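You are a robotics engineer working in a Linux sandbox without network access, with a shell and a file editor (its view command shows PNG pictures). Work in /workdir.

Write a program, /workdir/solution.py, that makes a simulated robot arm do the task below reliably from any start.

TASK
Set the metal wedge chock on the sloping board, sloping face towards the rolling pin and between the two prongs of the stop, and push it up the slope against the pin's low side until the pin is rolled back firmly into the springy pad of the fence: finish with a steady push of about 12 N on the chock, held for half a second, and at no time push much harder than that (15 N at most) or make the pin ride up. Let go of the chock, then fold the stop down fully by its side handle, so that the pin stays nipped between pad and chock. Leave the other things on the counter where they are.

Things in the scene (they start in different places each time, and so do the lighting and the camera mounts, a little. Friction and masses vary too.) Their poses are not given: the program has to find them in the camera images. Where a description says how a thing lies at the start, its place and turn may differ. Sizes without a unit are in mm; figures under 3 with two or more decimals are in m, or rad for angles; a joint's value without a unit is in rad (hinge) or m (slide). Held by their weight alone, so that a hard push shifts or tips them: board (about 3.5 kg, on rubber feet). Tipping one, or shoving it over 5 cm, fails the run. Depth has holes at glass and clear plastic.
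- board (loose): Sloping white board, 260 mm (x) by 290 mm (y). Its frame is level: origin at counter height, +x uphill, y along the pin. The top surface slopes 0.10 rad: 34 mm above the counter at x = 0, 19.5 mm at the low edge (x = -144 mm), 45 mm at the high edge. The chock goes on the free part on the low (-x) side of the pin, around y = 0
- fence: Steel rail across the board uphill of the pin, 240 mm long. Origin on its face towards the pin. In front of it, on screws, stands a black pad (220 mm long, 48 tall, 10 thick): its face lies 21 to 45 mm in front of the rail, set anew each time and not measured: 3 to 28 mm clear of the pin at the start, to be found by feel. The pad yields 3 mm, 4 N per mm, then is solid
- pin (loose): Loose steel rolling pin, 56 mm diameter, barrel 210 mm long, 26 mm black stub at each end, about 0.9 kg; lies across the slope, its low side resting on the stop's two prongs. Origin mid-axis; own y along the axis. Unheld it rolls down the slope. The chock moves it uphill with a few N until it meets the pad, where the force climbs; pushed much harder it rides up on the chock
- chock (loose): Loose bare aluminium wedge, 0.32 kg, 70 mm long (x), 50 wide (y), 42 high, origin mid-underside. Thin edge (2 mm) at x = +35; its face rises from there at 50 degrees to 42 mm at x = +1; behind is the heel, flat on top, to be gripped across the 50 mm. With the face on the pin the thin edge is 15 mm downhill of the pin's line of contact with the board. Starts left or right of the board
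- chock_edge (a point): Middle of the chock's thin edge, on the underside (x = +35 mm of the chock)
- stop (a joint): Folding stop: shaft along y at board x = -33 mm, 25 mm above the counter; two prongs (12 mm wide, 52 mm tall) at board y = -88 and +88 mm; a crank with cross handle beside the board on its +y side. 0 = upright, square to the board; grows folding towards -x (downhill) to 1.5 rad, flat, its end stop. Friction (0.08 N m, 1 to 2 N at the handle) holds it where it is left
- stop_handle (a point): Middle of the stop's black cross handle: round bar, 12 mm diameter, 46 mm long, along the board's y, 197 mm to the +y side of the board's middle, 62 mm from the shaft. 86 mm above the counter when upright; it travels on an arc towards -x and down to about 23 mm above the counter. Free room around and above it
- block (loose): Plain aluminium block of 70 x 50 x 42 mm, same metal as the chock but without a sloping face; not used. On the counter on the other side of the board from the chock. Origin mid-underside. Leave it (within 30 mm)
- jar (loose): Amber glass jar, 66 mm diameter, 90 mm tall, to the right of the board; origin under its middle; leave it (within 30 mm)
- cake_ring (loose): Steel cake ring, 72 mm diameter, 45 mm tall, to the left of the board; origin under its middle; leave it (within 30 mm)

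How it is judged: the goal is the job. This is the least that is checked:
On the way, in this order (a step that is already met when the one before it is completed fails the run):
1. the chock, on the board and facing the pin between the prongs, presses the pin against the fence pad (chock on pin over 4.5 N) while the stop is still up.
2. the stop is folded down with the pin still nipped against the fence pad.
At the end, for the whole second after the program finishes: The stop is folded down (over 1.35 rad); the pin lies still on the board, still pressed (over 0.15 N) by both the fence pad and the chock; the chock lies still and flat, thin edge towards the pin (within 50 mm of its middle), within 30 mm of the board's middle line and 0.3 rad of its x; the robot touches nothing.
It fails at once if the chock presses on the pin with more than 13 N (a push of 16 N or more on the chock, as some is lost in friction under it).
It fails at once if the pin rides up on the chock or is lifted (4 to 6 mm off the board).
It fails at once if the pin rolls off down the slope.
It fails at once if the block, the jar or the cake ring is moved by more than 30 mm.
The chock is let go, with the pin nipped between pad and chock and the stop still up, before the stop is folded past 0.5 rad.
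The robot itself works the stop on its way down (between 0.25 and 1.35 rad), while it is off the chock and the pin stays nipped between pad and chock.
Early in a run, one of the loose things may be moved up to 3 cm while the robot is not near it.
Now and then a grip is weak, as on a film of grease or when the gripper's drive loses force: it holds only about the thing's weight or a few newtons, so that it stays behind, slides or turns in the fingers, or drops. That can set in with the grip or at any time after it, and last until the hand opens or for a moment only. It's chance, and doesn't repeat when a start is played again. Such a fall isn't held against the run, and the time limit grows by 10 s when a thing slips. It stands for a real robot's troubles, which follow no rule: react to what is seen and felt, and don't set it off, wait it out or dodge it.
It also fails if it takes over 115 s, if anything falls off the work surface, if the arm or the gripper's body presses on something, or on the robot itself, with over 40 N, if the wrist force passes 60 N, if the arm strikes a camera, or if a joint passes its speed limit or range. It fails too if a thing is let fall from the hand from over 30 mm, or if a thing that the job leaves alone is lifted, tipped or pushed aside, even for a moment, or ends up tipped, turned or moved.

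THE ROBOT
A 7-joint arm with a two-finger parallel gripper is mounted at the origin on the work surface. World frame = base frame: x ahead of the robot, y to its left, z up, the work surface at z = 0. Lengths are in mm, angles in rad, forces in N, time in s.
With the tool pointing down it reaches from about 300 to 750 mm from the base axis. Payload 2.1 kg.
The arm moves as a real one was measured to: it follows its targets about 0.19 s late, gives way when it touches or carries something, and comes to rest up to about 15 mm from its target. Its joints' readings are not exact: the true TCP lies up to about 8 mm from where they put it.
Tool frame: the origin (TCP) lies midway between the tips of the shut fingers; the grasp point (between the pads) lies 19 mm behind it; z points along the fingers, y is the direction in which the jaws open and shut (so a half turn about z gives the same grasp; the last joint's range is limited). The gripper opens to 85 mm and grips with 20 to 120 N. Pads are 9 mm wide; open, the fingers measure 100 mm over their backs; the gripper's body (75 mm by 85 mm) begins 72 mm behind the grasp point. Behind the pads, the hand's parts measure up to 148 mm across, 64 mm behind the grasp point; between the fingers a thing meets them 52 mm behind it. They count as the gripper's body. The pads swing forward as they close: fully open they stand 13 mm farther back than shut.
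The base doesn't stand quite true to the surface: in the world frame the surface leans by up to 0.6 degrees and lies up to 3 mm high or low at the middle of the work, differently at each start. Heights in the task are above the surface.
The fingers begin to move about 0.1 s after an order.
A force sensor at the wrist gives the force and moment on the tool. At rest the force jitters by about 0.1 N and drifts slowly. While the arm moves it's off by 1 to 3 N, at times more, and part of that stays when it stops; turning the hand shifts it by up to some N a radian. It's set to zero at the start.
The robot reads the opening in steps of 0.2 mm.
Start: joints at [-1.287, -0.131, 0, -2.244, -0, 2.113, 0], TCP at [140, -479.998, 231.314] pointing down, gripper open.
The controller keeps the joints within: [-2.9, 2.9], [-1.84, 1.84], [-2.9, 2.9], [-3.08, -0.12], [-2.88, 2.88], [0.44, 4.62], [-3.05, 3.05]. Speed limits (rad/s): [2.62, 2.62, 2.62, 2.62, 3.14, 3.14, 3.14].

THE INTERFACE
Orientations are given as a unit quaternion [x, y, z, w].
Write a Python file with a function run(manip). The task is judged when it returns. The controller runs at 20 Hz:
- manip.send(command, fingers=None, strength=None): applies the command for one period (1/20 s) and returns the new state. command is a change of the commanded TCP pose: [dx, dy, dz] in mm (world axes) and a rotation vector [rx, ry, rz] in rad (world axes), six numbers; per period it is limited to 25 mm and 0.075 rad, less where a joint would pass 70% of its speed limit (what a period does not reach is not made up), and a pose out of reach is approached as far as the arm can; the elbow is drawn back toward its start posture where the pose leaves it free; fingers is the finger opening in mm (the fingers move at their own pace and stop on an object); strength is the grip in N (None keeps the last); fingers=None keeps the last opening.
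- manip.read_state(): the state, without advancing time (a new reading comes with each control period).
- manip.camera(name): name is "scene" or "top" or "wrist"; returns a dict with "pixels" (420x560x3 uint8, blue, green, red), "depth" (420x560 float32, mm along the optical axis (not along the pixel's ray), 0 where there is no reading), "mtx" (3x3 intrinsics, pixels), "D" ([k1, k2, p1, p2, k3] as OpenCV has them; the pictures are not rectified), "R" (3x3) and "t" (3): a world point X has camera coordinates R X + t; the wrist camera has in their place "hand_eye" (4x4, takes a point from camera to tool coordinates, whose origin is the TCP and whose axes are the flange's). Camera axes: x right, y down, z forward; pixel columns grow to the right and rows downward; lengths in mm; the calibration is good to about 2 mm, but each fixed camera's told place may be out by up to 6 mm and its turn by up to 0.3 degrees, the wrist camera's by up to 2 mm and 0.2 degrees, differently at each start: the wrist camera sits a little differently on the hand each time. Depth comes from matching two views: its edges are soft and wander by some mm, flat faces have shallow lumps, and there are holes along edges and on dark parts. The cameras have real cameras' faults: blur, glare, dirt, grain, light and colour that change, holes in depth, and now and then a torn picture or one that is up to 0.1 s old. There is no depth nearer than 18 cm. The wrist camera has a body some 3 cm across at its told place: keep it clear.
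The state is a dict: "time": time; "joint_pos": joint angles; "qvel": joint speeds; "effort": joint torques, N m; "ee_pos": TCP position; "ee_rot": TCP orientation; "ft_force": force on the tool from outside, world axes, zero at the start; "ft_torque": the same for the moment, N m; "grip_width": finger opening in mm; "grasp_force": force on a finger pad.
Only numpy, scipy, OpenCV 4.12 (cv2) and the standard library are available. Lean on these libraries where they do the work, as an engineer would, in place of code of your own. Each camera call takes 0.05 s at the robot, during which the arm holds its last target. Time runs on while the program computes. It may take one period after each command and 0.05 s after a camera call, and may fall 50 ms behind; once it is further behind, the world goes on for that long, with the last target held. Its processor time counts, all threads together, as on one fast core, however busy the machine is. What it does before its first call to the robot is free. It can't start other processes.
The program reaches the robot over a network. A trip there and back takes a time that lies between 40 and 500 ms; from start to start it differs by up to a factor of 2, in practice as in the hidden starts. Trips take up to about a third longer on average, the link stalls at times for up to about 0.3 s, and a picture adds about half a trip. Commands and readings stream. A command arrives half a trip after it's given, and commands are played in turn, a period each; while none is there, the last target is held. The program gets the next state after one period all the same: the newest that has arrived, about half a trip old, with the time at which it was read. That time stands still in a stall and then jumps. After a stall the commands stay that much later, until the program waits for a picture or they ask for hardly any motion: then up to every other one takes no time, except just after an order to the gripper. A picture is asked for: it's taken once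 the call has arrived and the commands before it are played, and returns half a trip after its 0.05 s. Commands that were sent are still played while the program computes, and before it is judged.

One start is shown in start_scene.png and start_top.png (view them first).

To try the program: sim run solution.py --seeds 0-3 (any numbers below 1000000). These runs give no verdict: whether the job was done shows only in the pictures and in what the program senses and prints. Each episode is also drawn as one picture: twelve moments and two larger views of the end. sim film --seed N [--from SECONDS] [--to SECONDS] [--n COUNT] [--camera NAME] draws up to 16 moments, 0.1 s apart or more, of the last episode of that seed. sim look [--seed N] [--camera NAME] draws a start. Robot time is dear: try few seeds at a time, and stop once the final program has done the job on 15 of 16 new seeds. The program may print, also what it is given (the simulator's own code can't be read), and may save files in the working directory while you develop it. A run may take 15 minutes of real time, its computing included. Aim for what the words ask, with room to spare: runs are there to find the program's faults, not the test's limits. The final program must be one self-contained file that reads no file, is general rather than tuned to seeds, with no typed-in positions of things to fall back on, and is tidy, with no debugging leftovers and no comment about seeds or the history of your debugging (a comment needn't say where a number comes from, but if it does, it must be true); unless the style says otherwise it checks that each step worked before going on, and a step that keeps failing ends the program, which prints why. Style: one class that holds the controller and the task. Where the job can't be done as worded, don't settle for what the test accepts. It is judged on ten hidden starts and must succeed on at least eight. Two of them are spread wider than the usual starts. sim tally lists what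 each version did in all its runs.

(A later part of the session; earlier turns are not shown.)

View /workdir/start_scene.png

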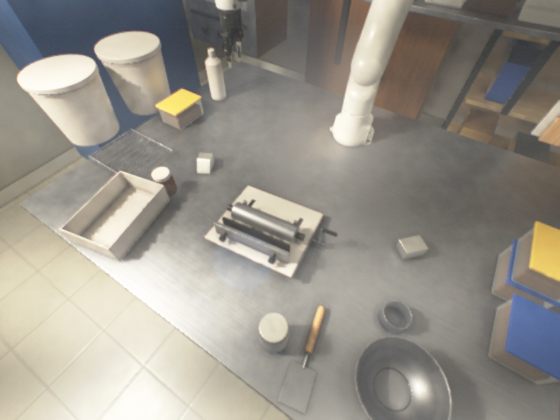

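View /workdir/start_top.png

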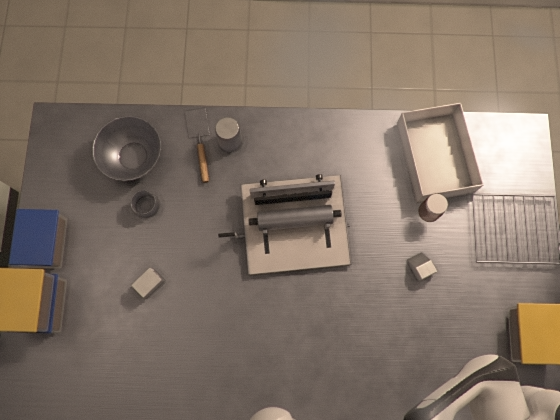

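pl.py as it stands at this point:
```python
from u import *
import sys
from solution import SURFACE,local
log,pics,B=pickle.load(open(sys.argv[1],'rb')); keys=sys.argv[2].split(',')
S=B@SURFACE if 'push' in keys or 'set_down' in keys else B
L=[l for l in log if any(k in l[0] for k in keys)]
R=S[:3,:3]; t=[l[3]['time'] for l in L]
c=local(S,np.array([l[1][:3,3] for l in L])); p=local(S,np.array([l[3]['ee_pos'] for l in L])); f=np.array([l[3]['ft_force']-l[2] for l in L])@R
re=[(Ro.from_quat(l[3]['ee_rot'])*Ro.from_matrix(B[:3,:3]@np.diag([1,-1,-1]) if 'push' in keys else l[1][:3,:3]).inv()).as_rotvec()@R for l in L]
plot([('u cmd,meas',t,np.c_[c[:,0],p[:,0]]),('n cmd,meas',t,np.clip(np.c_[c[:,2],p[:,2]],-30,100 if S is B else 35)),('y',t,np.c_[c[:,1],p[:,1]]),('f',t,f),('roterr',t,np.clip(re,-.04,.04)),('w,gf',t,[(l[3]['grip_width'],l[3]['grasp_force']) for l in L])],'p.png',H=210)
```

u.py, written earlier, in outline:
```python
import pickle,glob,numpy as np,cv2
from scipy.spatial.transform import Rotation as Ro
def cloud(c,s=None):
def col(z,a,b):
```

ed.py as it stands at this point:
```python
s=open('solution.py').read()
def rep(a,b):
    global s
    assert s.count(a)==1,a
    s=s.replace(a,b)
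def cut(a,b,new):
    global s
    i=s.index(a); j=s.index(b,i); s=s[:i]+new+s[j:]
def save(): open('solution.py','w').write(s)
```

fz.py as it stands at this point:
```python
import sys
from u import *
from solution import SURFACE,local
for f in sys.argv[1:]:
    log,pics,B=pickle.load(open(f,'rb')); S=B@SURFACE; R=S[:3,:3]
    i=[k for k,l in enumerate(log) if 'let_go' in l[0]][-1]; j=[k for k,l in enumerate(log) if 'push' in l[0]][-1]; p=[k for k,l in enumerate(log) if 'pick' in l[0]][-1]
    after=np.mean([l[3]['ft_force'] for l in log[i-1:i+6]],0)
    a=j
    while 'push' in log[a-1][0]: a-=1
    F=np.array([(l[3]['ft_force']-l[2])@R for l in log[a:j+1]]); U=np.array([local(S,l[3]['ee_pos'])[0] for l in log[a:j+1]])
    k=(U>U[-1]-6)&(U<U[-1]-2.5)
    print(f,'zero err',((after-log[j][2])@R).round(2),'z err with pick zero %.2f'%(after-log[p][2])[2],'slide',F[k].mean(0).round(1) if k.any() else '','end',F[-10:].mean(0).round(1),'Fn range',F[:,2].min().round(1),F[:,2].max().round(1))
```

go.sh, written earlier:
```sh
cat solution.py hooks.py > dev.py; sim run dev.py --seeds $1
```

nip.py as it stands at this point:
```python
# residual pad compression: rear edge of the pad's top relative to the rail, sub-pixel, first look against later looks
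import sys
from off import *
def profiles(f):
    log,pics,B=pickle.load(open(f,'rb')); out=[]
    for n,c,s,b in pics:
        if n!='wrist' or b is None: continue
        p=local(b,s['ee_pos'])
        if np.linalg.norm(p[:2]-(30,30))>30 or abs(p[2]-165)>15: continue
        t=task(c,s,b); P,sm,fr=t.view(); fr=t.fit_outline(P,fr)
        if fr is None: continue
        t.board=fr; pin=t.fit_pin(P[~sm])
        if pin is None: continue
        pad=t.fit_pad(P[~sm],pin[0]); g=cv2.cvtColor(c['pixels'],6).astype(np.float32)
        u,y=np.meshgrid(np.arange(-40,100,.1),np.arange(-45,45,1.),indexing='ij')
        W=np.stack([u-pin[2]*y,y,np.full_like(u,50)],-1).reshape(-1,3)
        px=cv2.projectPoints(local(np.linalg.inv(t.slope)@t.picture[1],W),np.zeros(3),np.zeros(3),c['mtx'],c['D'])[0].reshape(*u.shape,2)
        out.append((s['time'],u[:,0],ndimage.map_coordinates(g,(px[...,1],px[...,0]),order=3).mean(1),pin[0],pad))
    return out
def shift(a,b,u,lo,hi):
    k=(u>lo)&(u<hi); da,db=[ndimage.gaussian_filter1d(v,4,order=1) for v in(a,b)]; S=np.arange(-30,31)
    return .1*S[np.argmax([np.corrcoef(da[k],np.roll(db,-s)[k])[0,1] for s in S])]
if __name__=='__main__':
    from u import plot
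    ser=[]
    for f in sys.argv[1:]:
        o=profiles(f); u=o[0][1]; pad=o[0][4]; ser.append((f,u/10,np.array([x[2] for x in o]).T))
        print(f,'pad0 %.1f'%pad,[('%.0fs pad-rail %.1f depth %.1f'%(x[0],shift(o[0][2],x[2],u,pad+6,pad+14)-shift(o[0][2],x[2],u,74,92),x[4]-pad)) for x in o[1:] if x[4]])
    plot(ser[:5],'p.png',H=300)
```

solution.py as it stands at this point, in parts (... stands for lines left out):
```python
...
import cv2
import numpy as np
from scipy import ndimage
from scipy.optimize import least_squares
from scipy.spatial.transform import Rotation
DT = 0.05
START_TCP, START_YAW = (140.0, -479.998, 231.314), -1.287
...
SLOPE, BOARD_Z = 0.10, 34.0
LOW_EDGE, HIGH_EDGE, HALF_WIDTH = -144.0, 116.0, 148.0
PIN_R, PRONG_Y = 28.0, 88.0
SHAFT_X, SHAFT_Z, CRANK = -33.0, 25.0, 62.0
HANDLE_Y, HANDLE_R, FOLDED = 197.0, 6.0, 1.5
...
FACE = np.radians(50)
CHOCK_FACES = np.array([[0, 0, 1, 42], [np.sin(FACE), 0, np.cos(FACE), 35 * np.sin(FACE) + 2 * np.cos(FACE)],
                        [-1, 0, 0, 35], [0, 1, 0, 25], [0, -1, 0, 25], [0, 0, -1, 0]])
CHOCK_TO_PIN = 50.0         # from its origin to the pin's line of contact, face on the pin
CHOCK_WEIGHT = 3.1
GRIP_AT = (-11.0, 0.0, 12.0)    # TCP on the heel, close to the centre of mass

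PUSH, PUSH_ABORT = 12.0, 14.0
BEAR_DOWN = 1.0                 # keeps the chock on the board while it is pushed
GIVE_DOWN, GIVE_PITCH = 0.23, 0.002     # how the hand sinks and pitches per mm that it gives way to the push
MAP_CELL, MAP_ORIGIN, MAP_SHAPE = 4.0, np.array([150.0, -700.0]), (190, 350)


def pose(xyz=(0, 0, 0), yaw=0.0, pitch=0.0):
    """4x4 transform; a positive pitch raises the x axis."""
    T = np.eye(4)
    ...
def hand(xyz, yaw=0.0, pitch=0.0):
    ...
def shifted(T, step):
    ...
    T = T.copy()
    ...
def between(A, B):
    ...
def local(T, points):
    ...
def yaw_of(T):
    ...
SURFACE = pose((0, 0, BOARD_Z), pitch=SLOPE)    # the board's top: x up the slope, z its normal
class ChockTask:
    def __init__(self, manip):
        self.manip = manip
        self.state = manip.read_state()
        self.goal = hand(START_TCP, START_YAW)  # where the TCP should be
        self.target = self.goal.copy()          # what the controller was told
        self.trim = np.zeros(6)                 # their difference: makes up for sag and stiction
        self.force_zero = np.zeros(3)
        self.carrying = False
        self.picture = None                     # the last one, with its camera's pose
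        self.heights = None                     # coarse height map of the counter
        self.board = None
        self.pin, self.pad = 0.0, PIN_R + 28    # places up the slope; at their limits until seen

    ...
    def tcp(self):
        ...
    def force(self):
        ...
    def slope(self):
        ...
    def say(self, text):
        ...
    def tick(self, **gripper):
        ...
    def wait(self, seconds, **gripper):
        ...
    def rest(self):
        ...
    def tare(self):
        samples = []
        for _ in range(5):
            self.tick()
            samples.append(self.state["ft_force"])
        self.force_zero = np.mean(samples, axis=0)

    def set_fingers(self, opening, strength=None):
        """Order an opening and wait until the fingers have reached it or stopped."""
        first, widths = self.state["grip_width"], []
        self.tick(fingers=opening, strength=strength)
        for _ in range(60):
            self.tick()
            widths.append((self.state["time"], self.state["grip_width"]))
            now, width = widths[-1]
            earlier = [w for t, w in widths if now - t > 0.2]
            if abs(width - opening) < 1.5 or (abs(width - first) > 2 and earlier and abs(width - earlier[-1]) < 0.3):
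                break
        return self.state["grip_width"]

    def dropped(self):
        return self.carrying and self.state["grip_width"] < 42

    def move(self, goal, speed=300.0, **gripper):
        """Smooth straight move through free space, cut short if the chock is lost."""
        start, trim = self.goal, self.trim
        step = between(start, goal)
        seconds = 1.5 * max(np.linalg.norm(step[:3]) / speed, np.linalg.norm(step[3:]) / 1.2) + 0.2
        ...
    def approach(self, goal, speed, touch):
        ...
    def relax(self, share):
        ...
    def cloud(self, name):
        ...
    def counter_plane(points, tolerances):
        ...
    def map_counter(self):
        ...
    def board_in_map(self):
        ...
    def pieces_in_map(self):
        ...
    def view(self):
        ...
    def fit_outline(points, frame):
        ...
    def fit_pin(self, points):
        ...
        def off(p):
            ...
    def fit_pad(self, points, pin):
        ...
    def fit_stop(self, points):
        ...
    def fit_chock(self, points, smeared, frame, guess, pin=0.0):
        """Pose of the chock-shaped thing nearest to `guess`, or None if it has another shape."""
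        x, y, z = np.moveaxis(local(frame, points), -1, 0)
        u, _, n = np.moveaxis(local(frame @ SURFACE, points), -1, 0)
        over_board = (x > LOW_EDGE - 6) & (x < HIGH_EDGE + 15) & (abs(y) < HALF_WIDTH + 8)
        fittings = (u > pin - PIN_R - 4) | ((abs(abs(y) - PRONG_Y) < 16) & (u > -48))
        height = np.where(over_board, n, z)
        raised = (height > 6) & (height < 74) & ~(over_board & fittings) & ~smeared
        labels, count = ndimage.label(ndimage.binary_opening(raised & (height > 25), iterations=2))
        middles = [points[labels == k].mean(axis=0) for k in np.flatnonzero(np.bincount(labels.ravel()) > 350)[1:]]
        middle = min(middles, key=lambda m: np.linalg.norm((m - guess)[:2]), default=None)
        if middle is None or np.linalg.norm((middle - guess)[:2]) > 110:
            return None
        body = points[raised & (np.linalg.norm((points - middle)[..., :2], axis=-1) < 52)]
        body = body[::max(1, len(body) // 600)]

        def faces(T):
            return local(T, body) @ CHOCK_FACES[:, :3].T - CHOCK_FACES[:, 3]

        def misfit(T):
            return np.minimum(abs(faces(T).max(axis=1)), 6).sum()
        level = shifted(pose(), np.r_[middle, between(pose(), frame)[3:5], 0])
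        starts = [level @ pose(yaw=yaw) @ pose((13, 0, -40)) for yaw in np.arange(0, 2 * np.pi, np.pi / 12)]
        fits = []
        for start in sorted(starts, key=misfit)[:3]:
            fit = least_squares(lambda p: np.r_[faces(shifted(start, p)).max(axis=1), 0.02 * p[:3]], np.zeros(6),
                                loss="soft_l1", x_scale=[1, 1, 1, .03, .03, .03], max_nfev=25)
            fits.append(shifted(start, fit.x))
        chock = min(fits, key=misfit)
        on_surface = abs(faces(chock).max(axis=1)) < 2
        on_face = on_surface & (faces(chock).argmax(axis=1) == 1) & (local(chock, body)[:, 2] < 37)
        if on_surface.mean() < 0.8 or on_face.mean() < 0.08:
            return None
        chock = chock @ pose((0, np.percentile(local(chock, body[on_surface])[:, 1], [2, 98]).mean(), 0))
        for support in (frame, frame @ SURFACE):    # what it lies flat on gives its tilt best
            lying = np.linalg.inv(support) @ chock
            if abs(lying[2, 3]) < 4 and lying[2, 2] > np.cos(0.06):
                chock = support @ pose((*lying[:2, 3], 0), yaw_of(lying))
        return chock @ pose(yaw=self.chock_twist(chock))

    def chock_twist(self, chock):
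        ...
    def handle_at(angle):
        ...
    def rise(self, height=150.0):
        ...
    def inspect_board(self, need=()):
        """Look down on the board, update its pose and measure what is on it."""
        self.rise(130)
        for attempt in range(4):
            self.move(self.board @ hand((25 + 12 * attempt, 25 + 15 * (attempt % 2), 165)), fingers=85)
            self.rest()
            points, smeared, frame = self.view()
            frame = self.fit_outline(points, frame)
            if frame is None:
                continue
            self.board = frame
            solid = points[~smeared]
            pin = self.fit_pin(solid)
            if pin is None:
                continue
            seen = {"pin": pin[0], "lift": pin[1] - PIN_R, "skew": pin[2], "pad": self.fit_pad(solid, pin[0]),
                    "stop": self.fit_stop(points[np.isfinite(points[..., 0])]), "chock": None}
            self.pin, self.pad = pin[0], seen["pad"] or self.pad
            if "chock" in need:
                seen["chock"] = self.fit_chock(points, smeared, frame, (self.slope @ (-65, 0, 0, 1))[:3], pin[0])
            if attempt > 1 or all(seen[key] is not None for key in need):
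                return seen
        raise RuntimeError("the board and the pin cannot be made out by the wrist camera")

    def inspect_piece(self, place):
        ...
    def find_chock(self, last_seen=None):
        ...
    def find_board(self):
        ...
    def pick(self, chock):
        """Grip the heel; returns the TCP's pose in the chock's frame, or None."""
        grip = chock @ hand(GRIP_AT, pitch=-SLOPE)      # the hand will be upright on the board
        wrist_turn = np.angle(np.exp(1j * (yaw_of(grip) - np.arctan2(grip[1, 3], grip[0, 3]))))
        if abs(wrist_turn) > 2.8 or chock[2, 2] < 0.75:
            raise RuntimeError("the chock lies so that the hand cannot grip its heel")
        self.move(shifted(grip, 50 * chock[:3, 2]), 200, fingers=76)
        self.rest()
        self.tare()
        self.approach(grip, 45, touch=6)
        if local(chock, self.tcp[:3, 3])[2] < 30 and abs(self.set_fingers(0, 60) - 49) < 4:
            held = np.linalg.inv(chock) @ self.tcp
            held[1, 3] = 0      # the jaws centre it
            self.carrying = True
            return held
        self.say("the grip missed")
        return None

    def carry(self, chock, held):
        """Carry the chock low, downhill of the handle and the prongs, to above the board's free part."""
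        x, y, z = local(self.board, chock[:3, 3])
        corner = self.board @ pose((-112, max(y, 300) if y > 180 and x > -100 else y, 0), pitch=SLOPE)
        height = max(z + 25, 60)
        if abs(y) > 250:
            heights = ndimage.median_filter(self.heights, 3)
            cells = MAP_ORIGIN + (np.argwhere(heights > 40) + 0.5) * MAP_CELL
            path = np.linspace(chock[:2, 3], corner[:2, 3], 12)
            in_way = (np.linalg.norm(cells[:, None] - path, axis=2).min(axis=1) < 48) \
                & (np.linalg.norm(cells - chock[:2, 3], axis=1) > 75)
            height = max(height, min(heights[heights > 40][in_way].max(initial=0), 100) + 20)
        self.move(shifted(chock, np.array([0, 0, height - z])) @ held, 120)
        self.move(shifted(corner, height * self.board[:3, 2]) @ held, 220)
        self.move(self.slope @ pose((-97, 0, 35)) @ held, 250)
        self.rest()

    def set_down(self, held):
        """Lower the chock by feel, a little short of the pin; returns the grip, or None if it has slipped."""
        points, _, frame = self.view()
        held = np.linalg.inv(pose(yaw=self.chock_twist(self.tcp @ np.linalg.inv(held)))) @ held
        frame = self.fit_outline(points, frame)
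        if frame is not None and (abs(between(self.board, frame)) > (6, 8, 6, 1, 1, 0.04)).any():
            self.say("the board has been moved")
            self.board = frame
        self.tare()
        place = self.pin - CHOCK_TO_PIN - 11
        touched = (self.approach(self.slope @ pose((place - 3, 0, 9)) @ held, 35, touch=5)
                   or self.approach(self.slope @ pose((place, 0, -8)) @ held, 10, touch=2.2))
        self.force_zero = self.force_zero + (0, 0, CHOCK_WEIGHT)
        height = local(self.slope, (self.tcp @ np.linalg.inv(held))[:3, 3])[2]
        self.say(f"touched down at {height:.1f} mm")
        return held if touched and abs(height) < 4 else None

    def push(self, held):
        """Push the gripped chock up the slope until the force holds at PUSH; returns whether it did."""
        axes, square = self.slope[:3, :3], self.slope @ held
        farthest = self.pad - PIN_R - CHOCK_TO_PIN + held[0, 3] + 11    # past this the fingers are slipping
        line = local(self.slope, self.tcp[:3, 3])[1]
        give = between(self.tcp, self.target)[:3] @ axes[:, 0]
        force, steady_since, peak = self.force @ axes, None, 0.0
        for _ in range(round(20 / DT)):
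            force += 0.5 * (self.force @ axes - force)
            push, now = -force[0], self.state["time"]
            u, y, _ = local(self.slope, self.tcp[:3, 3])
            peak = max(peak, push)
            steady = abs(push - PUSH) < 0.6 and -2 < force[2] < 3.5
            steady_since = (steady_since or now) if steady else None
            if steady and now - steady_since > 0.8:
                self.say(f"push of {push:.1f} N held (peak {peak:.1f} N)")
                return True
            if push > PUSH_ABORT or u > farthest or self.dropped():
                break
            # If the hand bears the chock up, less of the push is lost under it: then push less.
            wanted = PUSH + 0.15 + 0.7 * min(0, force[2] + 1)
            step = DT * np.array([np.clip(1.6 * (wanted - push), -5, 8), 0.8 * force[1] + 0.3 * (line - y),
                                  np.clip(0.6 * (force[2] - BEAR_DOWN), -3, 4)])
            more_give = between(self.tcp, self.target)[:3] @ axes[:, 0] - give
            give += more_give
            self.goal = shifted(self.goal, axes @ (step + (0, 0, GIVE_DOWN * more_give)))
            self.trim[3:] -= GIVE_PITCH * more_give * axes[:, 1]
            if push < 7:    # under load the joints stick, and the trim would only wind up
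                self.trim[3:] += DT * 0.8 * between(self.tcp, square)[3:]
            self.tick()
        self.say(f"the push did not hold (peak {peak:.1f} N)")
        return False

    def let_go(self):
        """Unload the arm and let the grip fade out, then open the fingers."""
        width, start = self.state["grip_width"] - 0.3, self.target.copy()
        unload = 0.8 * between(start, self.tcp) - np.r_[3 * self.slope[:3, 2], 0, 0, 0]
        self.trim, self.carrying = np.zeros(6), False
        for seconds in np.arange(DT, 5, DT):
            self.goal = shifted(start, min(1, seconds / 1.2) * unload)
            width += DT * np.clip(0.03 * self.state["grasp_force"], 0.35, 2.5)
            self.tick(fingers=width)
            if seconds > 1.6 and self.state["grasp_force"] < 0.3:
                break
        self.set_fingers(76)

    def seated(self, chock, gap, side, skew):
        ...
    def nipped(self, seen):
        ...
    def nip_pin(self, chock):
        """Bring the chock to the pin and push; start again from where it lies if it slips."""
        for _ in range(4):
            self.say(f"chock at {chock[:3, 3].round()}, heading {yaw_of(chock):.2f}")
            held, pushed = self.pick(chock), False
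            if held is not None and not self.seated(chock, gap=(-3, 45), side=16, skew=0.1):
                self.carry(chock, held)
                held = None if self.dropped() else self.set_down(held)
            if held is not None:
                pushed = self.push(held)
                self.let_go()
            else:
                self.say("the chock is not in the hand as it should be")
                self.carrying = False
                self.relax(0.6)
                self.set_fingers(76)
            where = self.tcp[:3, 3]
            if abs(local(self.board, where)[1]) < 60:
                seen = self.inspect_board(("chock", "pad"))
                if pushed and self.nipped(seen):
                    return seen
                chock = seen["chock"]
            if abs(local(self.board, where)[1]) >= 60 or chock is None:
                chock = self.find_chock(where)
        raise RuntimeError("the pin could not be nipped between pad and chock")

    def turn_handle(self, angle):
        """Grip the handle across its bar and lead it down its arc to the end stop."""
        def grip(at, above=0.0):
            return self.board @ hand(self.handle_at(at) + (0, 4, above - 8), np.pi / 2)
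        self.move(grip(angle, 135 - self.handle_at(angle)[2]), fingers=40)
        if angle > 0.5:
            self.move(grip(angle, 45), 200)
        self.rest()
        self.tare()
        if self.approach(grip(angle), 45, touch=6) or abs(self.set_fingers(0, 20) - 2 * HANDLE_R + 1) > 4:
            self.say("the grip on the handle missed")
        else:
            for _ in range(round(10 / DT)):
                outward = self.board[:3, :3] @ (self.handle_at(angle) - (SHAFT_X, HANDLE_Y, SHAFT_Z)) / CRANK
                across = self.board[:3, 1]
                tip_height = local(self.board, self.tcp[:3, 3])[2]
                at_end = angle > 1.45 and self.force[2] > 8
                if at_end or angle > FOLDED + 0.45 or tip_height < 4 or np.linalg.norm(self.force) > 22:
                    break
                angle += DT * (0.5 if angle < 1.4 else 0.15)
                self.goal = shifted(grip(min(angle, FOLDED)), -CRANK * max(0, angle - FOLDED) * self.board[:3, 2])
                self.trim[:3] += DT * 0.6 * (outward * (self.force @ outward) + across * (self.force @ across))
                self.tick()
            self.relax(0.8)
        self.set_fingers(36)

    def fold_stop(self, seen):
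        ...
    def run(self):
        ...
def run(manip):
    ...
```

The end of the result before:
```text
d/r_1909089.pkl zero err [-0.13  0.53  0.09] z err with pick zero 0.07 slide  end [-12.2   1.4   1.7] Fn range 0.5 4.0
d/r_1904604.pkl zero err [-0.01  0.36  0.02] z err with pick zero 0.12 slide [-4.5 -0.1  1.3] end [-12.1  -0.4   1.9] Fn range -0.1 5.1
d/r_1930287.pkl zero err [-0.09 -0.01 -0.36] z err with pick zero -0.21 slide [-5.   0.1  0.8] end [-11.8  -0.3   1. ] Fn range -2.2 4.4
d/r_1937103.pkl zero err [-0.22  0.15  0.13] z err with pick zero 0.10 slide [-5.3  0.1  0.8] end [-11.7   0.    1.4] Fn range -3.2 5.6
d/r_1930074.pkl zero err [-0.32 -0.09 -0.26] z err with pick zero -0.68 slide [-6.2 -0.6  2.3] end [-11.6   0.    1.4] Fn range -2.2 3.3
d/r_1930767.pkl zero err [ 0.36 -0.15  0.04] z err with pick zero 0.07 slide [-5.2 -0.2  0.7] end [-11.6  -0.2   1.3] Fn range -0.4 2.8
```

```bash
cd /workdir; python3 pl.py d/r_1937103.pkl pick,carry,set_down; python3 -c "
from u import *
r=[]
for f in ('1937103','1930767','1930287'):
  log,pics,B=pickle.load(open('d/r_%s.pkl'%f,'rb'))
  p=[p for p in pics if p[0]=='wrist' and p[2]['grip_width']<60][0]
  r.append(cv2.resize(np.vstack([p[1]['pixels'][170:330,190:370],col(p[1]['depth'],150,240)[170:330,190:370]]),None,fx=3,fy=3,interpolation=2))
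cv2.imwrite('m.png',np.hstack(r))"
```

View /workdir/p.png

View /workdir/m.png

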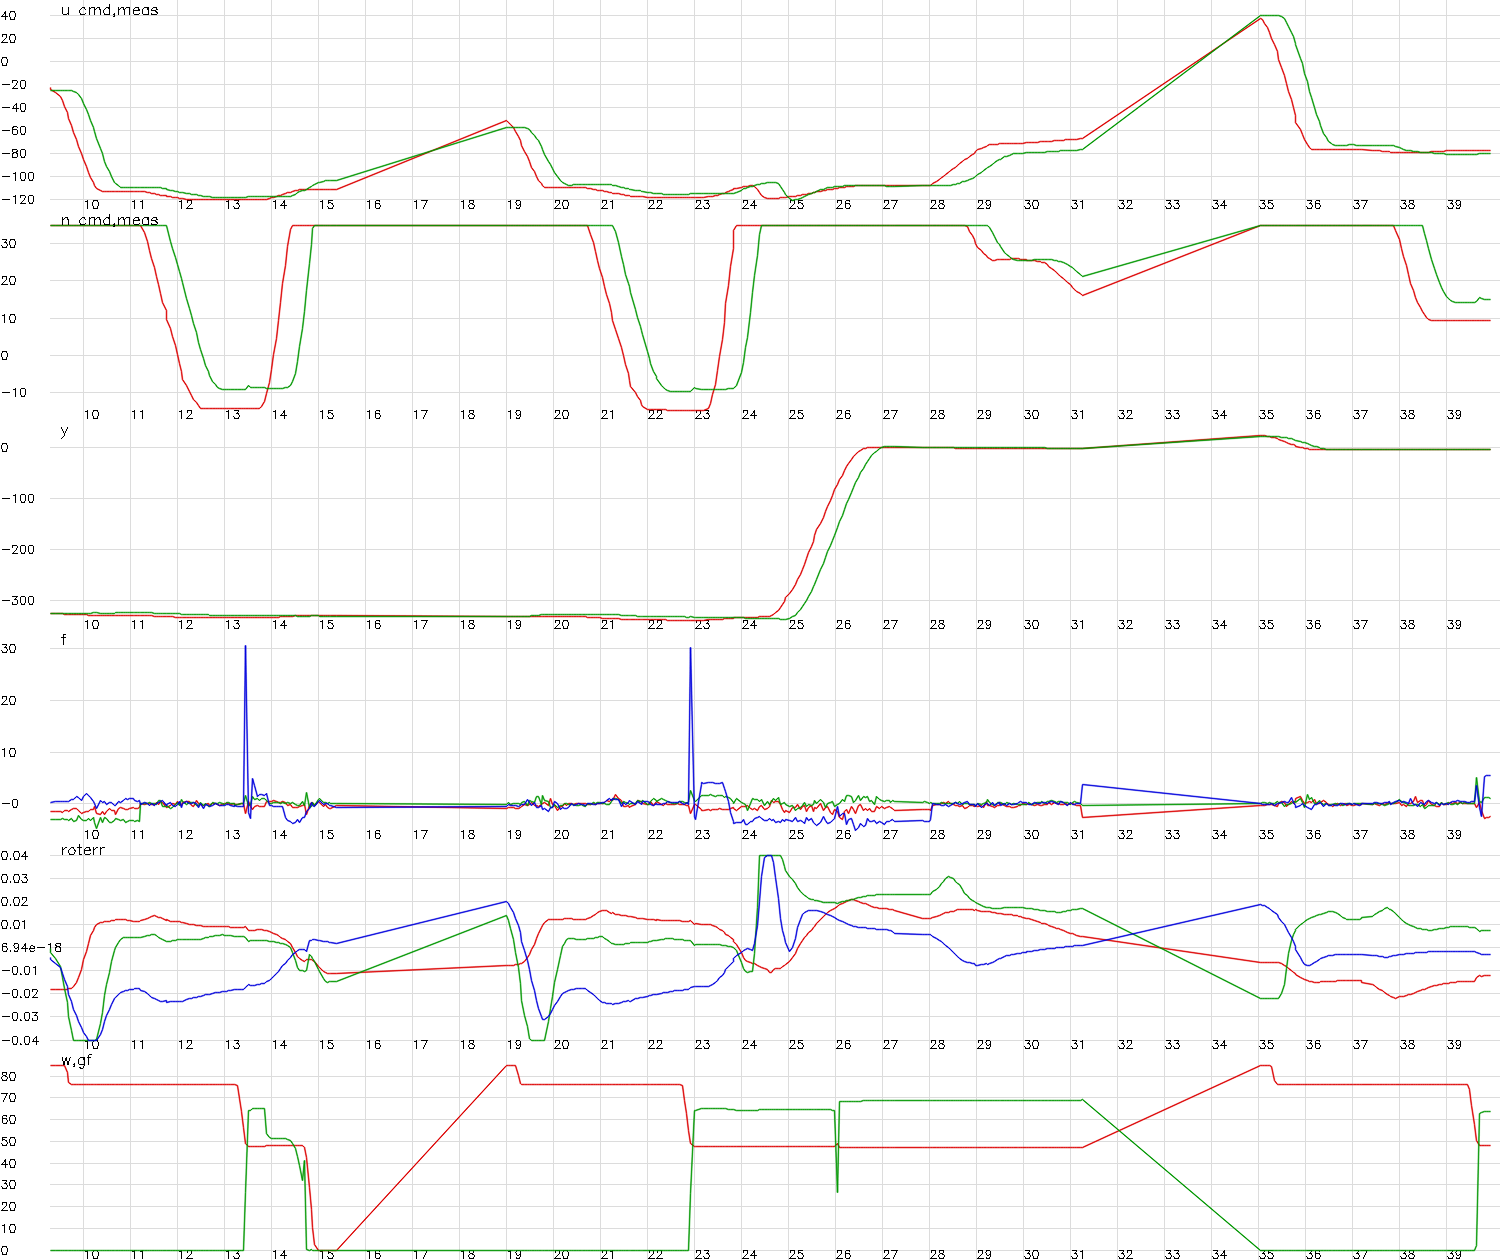

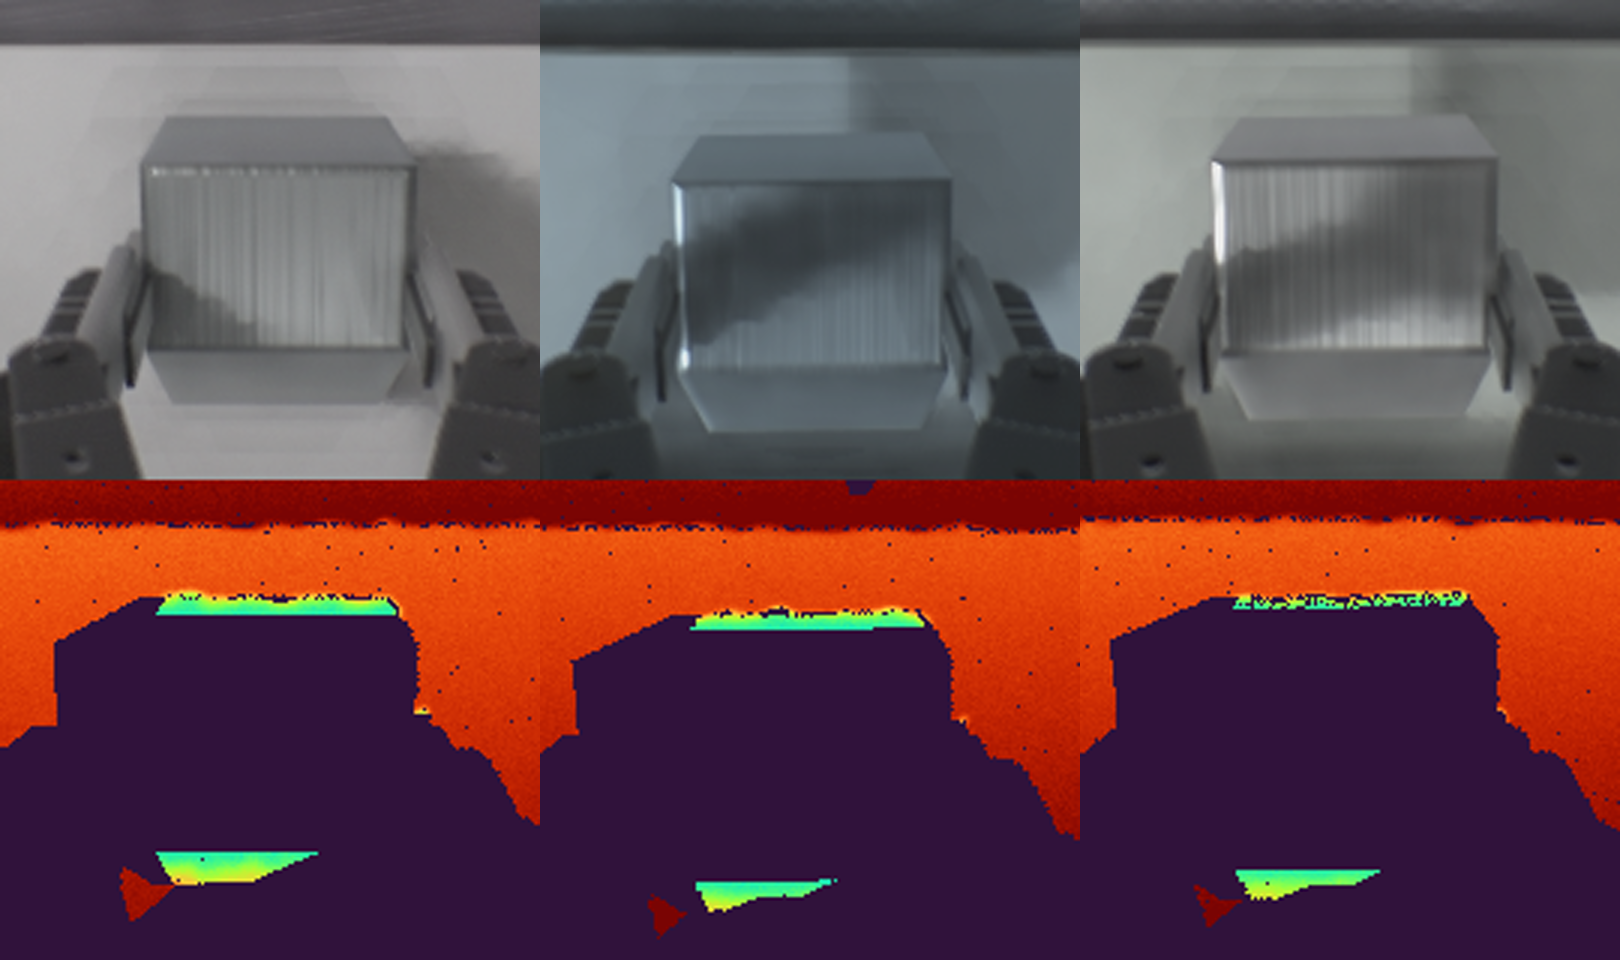

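```bash
cd /workdir; python3 - <<'E'
from ed import *
rep("BEAR_DOWN = 1.0                 # keeps the chock on the board while it is pushed\n","")
rep("0.6 * (force[2] - BEAR_DOWN)","0.6 * (force[2] + 0.3)")
rep("-2 < force[2] < 3.5","-2.5 < force[2] < 2")
rep("""            # If the hand bears the chock up, less of the push is lost under it: then push less.
            wanted = PUSH + 0.15 + 0.7 * min(0, force[2] + 1)""","""            # The chock is to rest on the board by its own weight. Should the hand bear it up,
            # less of the push is lost under it: then push less.
            wanted = PUSH + 0.3 + 0.7 * min(0, force[2] + 1.5)""")
rep("abs(push - PUSH) < 0.6","abs(push - PUSH - 0.15) < 0.6")
rep('''    def dropped(self):
        return self.carrying and self.state["grip_width"] < 42
''','''    def grip(self, size, strength):
        """Close gently on a thing of that size; returns whether it is between the fingers."""
        for opening in np.arange(size + 12, size - 3, -1.5):
            self.tick(fingers=opening, strength=strength)
        self.wait(0.3, fingers=0)
        for _ in range(20):
            if self.state["grasp_force"] > 0.6 * strength:
                break
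            self.tick()
        self.wait(0.1)
        return abs(self.state["grip_width"] - size + 1) < 4

    def dropped(self):
        """Whether the chock has left the fingers; notes where that was first felt."""
        if self.carrying and self.lost_at is None and self.state["grip_width"] < 42:
            self.lost_at = self.tcp[:3, 3]
        return self.carrying and self.lost_at is not None
''')
cut("    def set_fingers","    def grip(",'''    def open_fingers(self, opening):
        for _ in range(40):
            self.tick(fingers=opening)
            if self.state["grip_width"] > opening - 3:
                return

''')
import ed
ed.s=ed.s.replace("self.set_fingers(76)","self.open_fingers(76)").replace("self.set_fingers(36)","self.open_fingers(36)")
rep("abs(self.set_fingers(0, 60) - 49) < 4","self.grip(50, 60)")
rep("abs(self.set_fingers(0, 20) - 2 * HANDLE_R + 1) > 4","not self.grip(2 * HANDLE_R, 20)")
rep("        self.carrying = False\n        self.picture","        self.carrying, self.lost_at = False, None\n        self.picture")
rep('''            self.say(f"chock at''','''            self.lost_at = None
            self.say(f"chock at''')
cut("            where = self.tcp[:3, 3]\n            if abs(local","        raise RuntimeError(\"the pin could not",'''            where, chock = self.tcp[:3, 3] if self.lost_at is None else self.lost_at, None
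            if abs(local(self.board, where)[1]) < 60:
                seen = self.inspect_board(("chock", "pad"))
                if pushed and self.nipped(seen):
                    return seen
                chock = seen["chock"]
            if chock is None:
                chock = self.find_chock(where)
''')
rep("if abs(wrist_turn) > 2.8 or chock[2, 2] < 0.75:","if abs(wrist_turn) > 2.8:")
rep("if on_surface.mean() < 0.8 or on_face.mean() < 0.08:","if on_surface.mean() < 0.8 or on_face.mean() < 0.08 or chock[2, 2] < 0.75:")
rep("(middle - guess)[:2]) > 110","(middle - guess)[:2]) > 140")
rep('''            self.move(self.board @ hand((25 + 12 * attempt, 25 + 15 * (attempt % 2), 165)), fingers=85)''',
'''            # Slightly askew: edges that cross the pixel rows are measured better.
            self.move(self.board @ hand((15 + 6 * attempt, 30 + 15 * (attempt % 2), 170), 0.1), fingers=85)''')
rep('''            self.board = frame
            solid = points[~smeared]
            pin = self.fit_pin(solid)
            if pin is None:''','''            off_view = (abs(between(frame, self.board)[[0, 1, 5]]) > (18, 40, 0.12)).any()
            self.board = frame
            solid = points[~smeared]
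            pin = self.fit_pin(solid)
            if pin is None or off_view:''')
rep("pose((-112, max","pose((-118, max")
rep("pose((-97, 0, 35))","pose((-105, 0, 35))")
rep("at_end = angle > 1.45 and","at_end = tip_height < 19 and")
save()
E
sed -i 's/np.linalg.norm(p\[:2\]-(30,30))>30 or abs(p\[2\]-165)>15/np.linalg.norm(p[:2]-(22,30))>35 or abs(p[2]-168)>15/' nip.py
sh go.sh 4,8,9,10 > o.txt; cat o.txt; F=$(grep -o 'd/r_.*pkl' o.txt); python3 nip.py $F; python3 fz.py $F
```

View /workdir/p.png

```text
seed 4: ran (60.23 s, 0.71 s of it while the program computed)
  peaks (forces smoothed over 0.04 s; joint_speed as a share of its limit): {'wrist_N': 11.85, 'joint_speed': 0.28}
  printed:
    [  6.2 s]   board [587.5  71.8  -1.1] -0.246 seen {'pin': -0.403, 'lift': 0.545, 'skew': 0.002, 'pad': 42.584, 'stop': 0.01} chock None
    [ 10.1 s]   twist -0.0245
    [ 10.1 s] chock at [ 481. -383.    1.], heading -0.08
    [ 20.8 s]   twist 0.0035
    [ 23.8 s] touched down at 1.9 mm
    [ 33.2 s] push of 11.9 N held (peak 12.1 N)
    [ 41.5 s]   twist -0.0070
    [ 41.5 s]   board [587.3  71.6  -0.8] -0.244 seen {'pin': 13.994, 'lift': 0.657, 'skew': -0.003, 'pad': 43.379, 'stop': -0.0} chock [-36.051, -4.208, 0.0, 0.0, 0.0, 0.012]
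    [ 58.7 s]   twist 0.0210
    [ 58.7 s]   board [587.2  72.3  -0.6] -0.241 seen {'pin': 14.151, 'lift': 0.647, 'skew': -0.003, 'pad': 43.387, 'stop': 1.5} chock [-36.033, -4.322, 0.0, -0.0, -0.0, 0.009]
    [ 58.7 s] done: the pin is nipped and the stop is down
    d/r_1959597.pkl
seed 8: ran (55.84 s, 0.81 s of it while the program computed)
  peaks (forces smoothed over 0.04 s; joint_speed as a share of its limit): {'wrist_N': 11.34, 'joint_speed': 0.29}
  printed:
    [  5.2 s]   board [539.4 -47.4   0.6] 0.176 seen {'pin': -1.505, 'lift': 0.044, 'skew': 0.001, 'pad': 35.032, 'stop': 0.01} chock None
    [  8.2 s]   twist 0.0420
    [  8.2 s] chock at [ 473. -398.    2.], heading -0.37
    [ 18.5 s]   twist -0.0035
    [ 22.7 s] touched down at 1.1 mm
    [ 31.0 s] push of 11.8 N held (peak 11.9 N)
    [ 37.6 s]   twist 0.0035
    [ 37.6 s]   board [539.5 -47.2   0.8] 0.176 seen {'pin': 6.212, 'lift': 0.072, 'skew': 0.005, 'pad': 35.883, 'stop': 0.02} chock [-43.729, -5.439, 0.0, -0.0, -0.0, -0.0]
    [ 54.2 s]   twist 0.0140
    [ 54.2 s]   board [539.4 -46.8   0.8] 0.178 seen {'pin': 6.294, 'lift': 0.041, 'skew': 0.002, 'pad': 35.989, 'stop': 1.51} chock [-43.472, -5.609, 0.0, 0.0, 0.0, -0.003]
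    [ 54.2 s] done: the pin is nipped and the stop is down
    d/r_1958841.pkl
seed 9: ran (58.61 s, 0.87 s of it while the program computed)
  peaks (forces smoothed over 0.04 s; joint_speed as a share of its limit): {'wrist_N': 11.82, 'joint_speed': 0.28}
  printed:
    [  4.7 s]   board [ 5.621e+02 -1.708e+02 -3.000e-01] 0.173 seen {'pin': -0.958, 'lift': 0.365, 'skew': 0.004, 'pad': 39.788, 'stop': 0.01} chock None
    [  9.2 s]   twist -0.0315
    [  9.2 s] chock at [514. 404.  -3.], heading -0.59
    [ 20.8 s]   twist -0.0210
    [ 24.0 s] touched down at 0.4 mm
    [ 33.1 s] push of 11.9 N held (peak 11.9 N)
    [ 39.6 s]   twist 0.0105
    [ 39.6 s]   board [ 5.620e+02 -1.702e+02 -2.000e-01] 0.170 seen {'pin': 10.691, 'lift': 0.306, 'skew': 0.005, 'pad': 40.298, 'stop': 0.01} chock [-39.571, -0.05, -0.0, 0.0, 0.0, 0.009]
    [ 56.9 s]   twist 0.0210
    [ 56.9 s]   board [ 5.618e+02 -1.694e+02 -1.000e-01] 0.172 seen {'pin': 10.947, 'lift': 0.358, 'skew': 0.001, 'pad': 40.507, 'stop': 1.51} chock [-39.28, -0.753, 0.0, -0.0, 0.0, 0.006]
    [ 56.9 s] done: the pin is nipped and the stop is down
    d/r_1959279.pkl
seed 10: ran (62.87 s, 0.77 s of it while the program computed)
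  peaks (forces smoothed over 0.04 s; joint_speed as a share of its limit): {'wrist_N': 11.92, 'joint_speed': 0.27}
  printed:
    [  5.8 s]   board [ 585.2 -164.2   -0.8] -0.204 seen {'pin': -1.27, 'lift': 0.281, 'skew': -0.002, 'pad': 44.457, 'stop': 0.01} chock None
    [ 10.4 s]   twist 0.0035
    [ 10.4 s] chock at [497. 367.   1.], heading 0.10
    [ 22.2 s]   twist -0.0035
    [ 26.8 s] touched down at 1.1 mm
    [ 35.9 s] push of 11.8 N held (peak 11.9 N)
    [ 42.6 s]   twist 0.0350
    [ 42.6 s]   board [ 584.8 -164.5   -0.7] -0.206 seen {'pin': 15.685, 'lift': 0.278, 'skew': 0.002, 'pad': 45.278, 'stop': 0.02} chock [-33.93, -3.674, -0.0, 0.0, 0.0, 0.035]
    [ 61.2 s]   twist 0.0420
    [ 61.2 s]   board [ 585.  -164.2   -0.6] -0.205 seen {'pin': 15.642, 'lift': 0.287, 'skew': 0.001, 'pad': 45.278, 'stop': 1.5} chock [-34.163, -3.174, 0.0, -0.0, -0.0, 0.039]
    [ 61.2 s] done: the pin is nipped and the stop is down
    d/r_1959808.pkl
seed 4 drawn, picture: /workdir/pics/film_17_4.png
seed 8 drawn, picture: /workdir/pics/film_17_8.png
seed 9 drawn, picture: /workdir/pics/film_17_9.png
seed 10 drawn, picture: /workdir/pics/film_17_10.png
4 run
d/r_1959597.pkl pad0 42.6 ['41s pad-rail 0.5 depth 0.8', '59s pad-rail 0.6 depth 0.8']
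d/r_1958841.pkl pad0 35.0 ['38s pad-rail 0.7 depth 0.9', '54s pad-rail 0.7 depth 1.0']
d/r_1959279.pkl pad0 39.8 ['40s pad-rail 0.6 depth 0.5', '57s pad-rail 0.6 depth 0.7']
d/r_1959808.pkl pad0 44.5 ['43s pad-rail 1.3 depth 0.8', '61s pad-rail 1.2 depth 0.8']
d/r_1959597.pkl zero err [-0.26 -0.07 -0.53] z err with pick zero -0.32 slide [-4.4 -0.4 -0. ] end [-11.9  -0.5  -0.3] Fn range -1.6 1.4
d/r_1958841.pkl zero err [-0.25 -0.11  0.25] z err with pick zero 0.30 slide [-5.1  0.4  1.5] end [-11.8  -0.6   0.1] Fn range -0.5 3.5
d/r_1959279.pkl zero err [-0.25  0.1  -0.04] z err with pick zero 0.09 slide [-4.5  0.2 -0.9] end [-11.7   0.6  -0.2] Fn range -3.5 4.5
d/r_1959808.pkl zero err [-0.15  0.28 -0.13] z err with pick zero -0.49 slide [-4.5  0.2  0.8] end [-11.8  -0.2   0.4] Fn range -1.0 3.2
```

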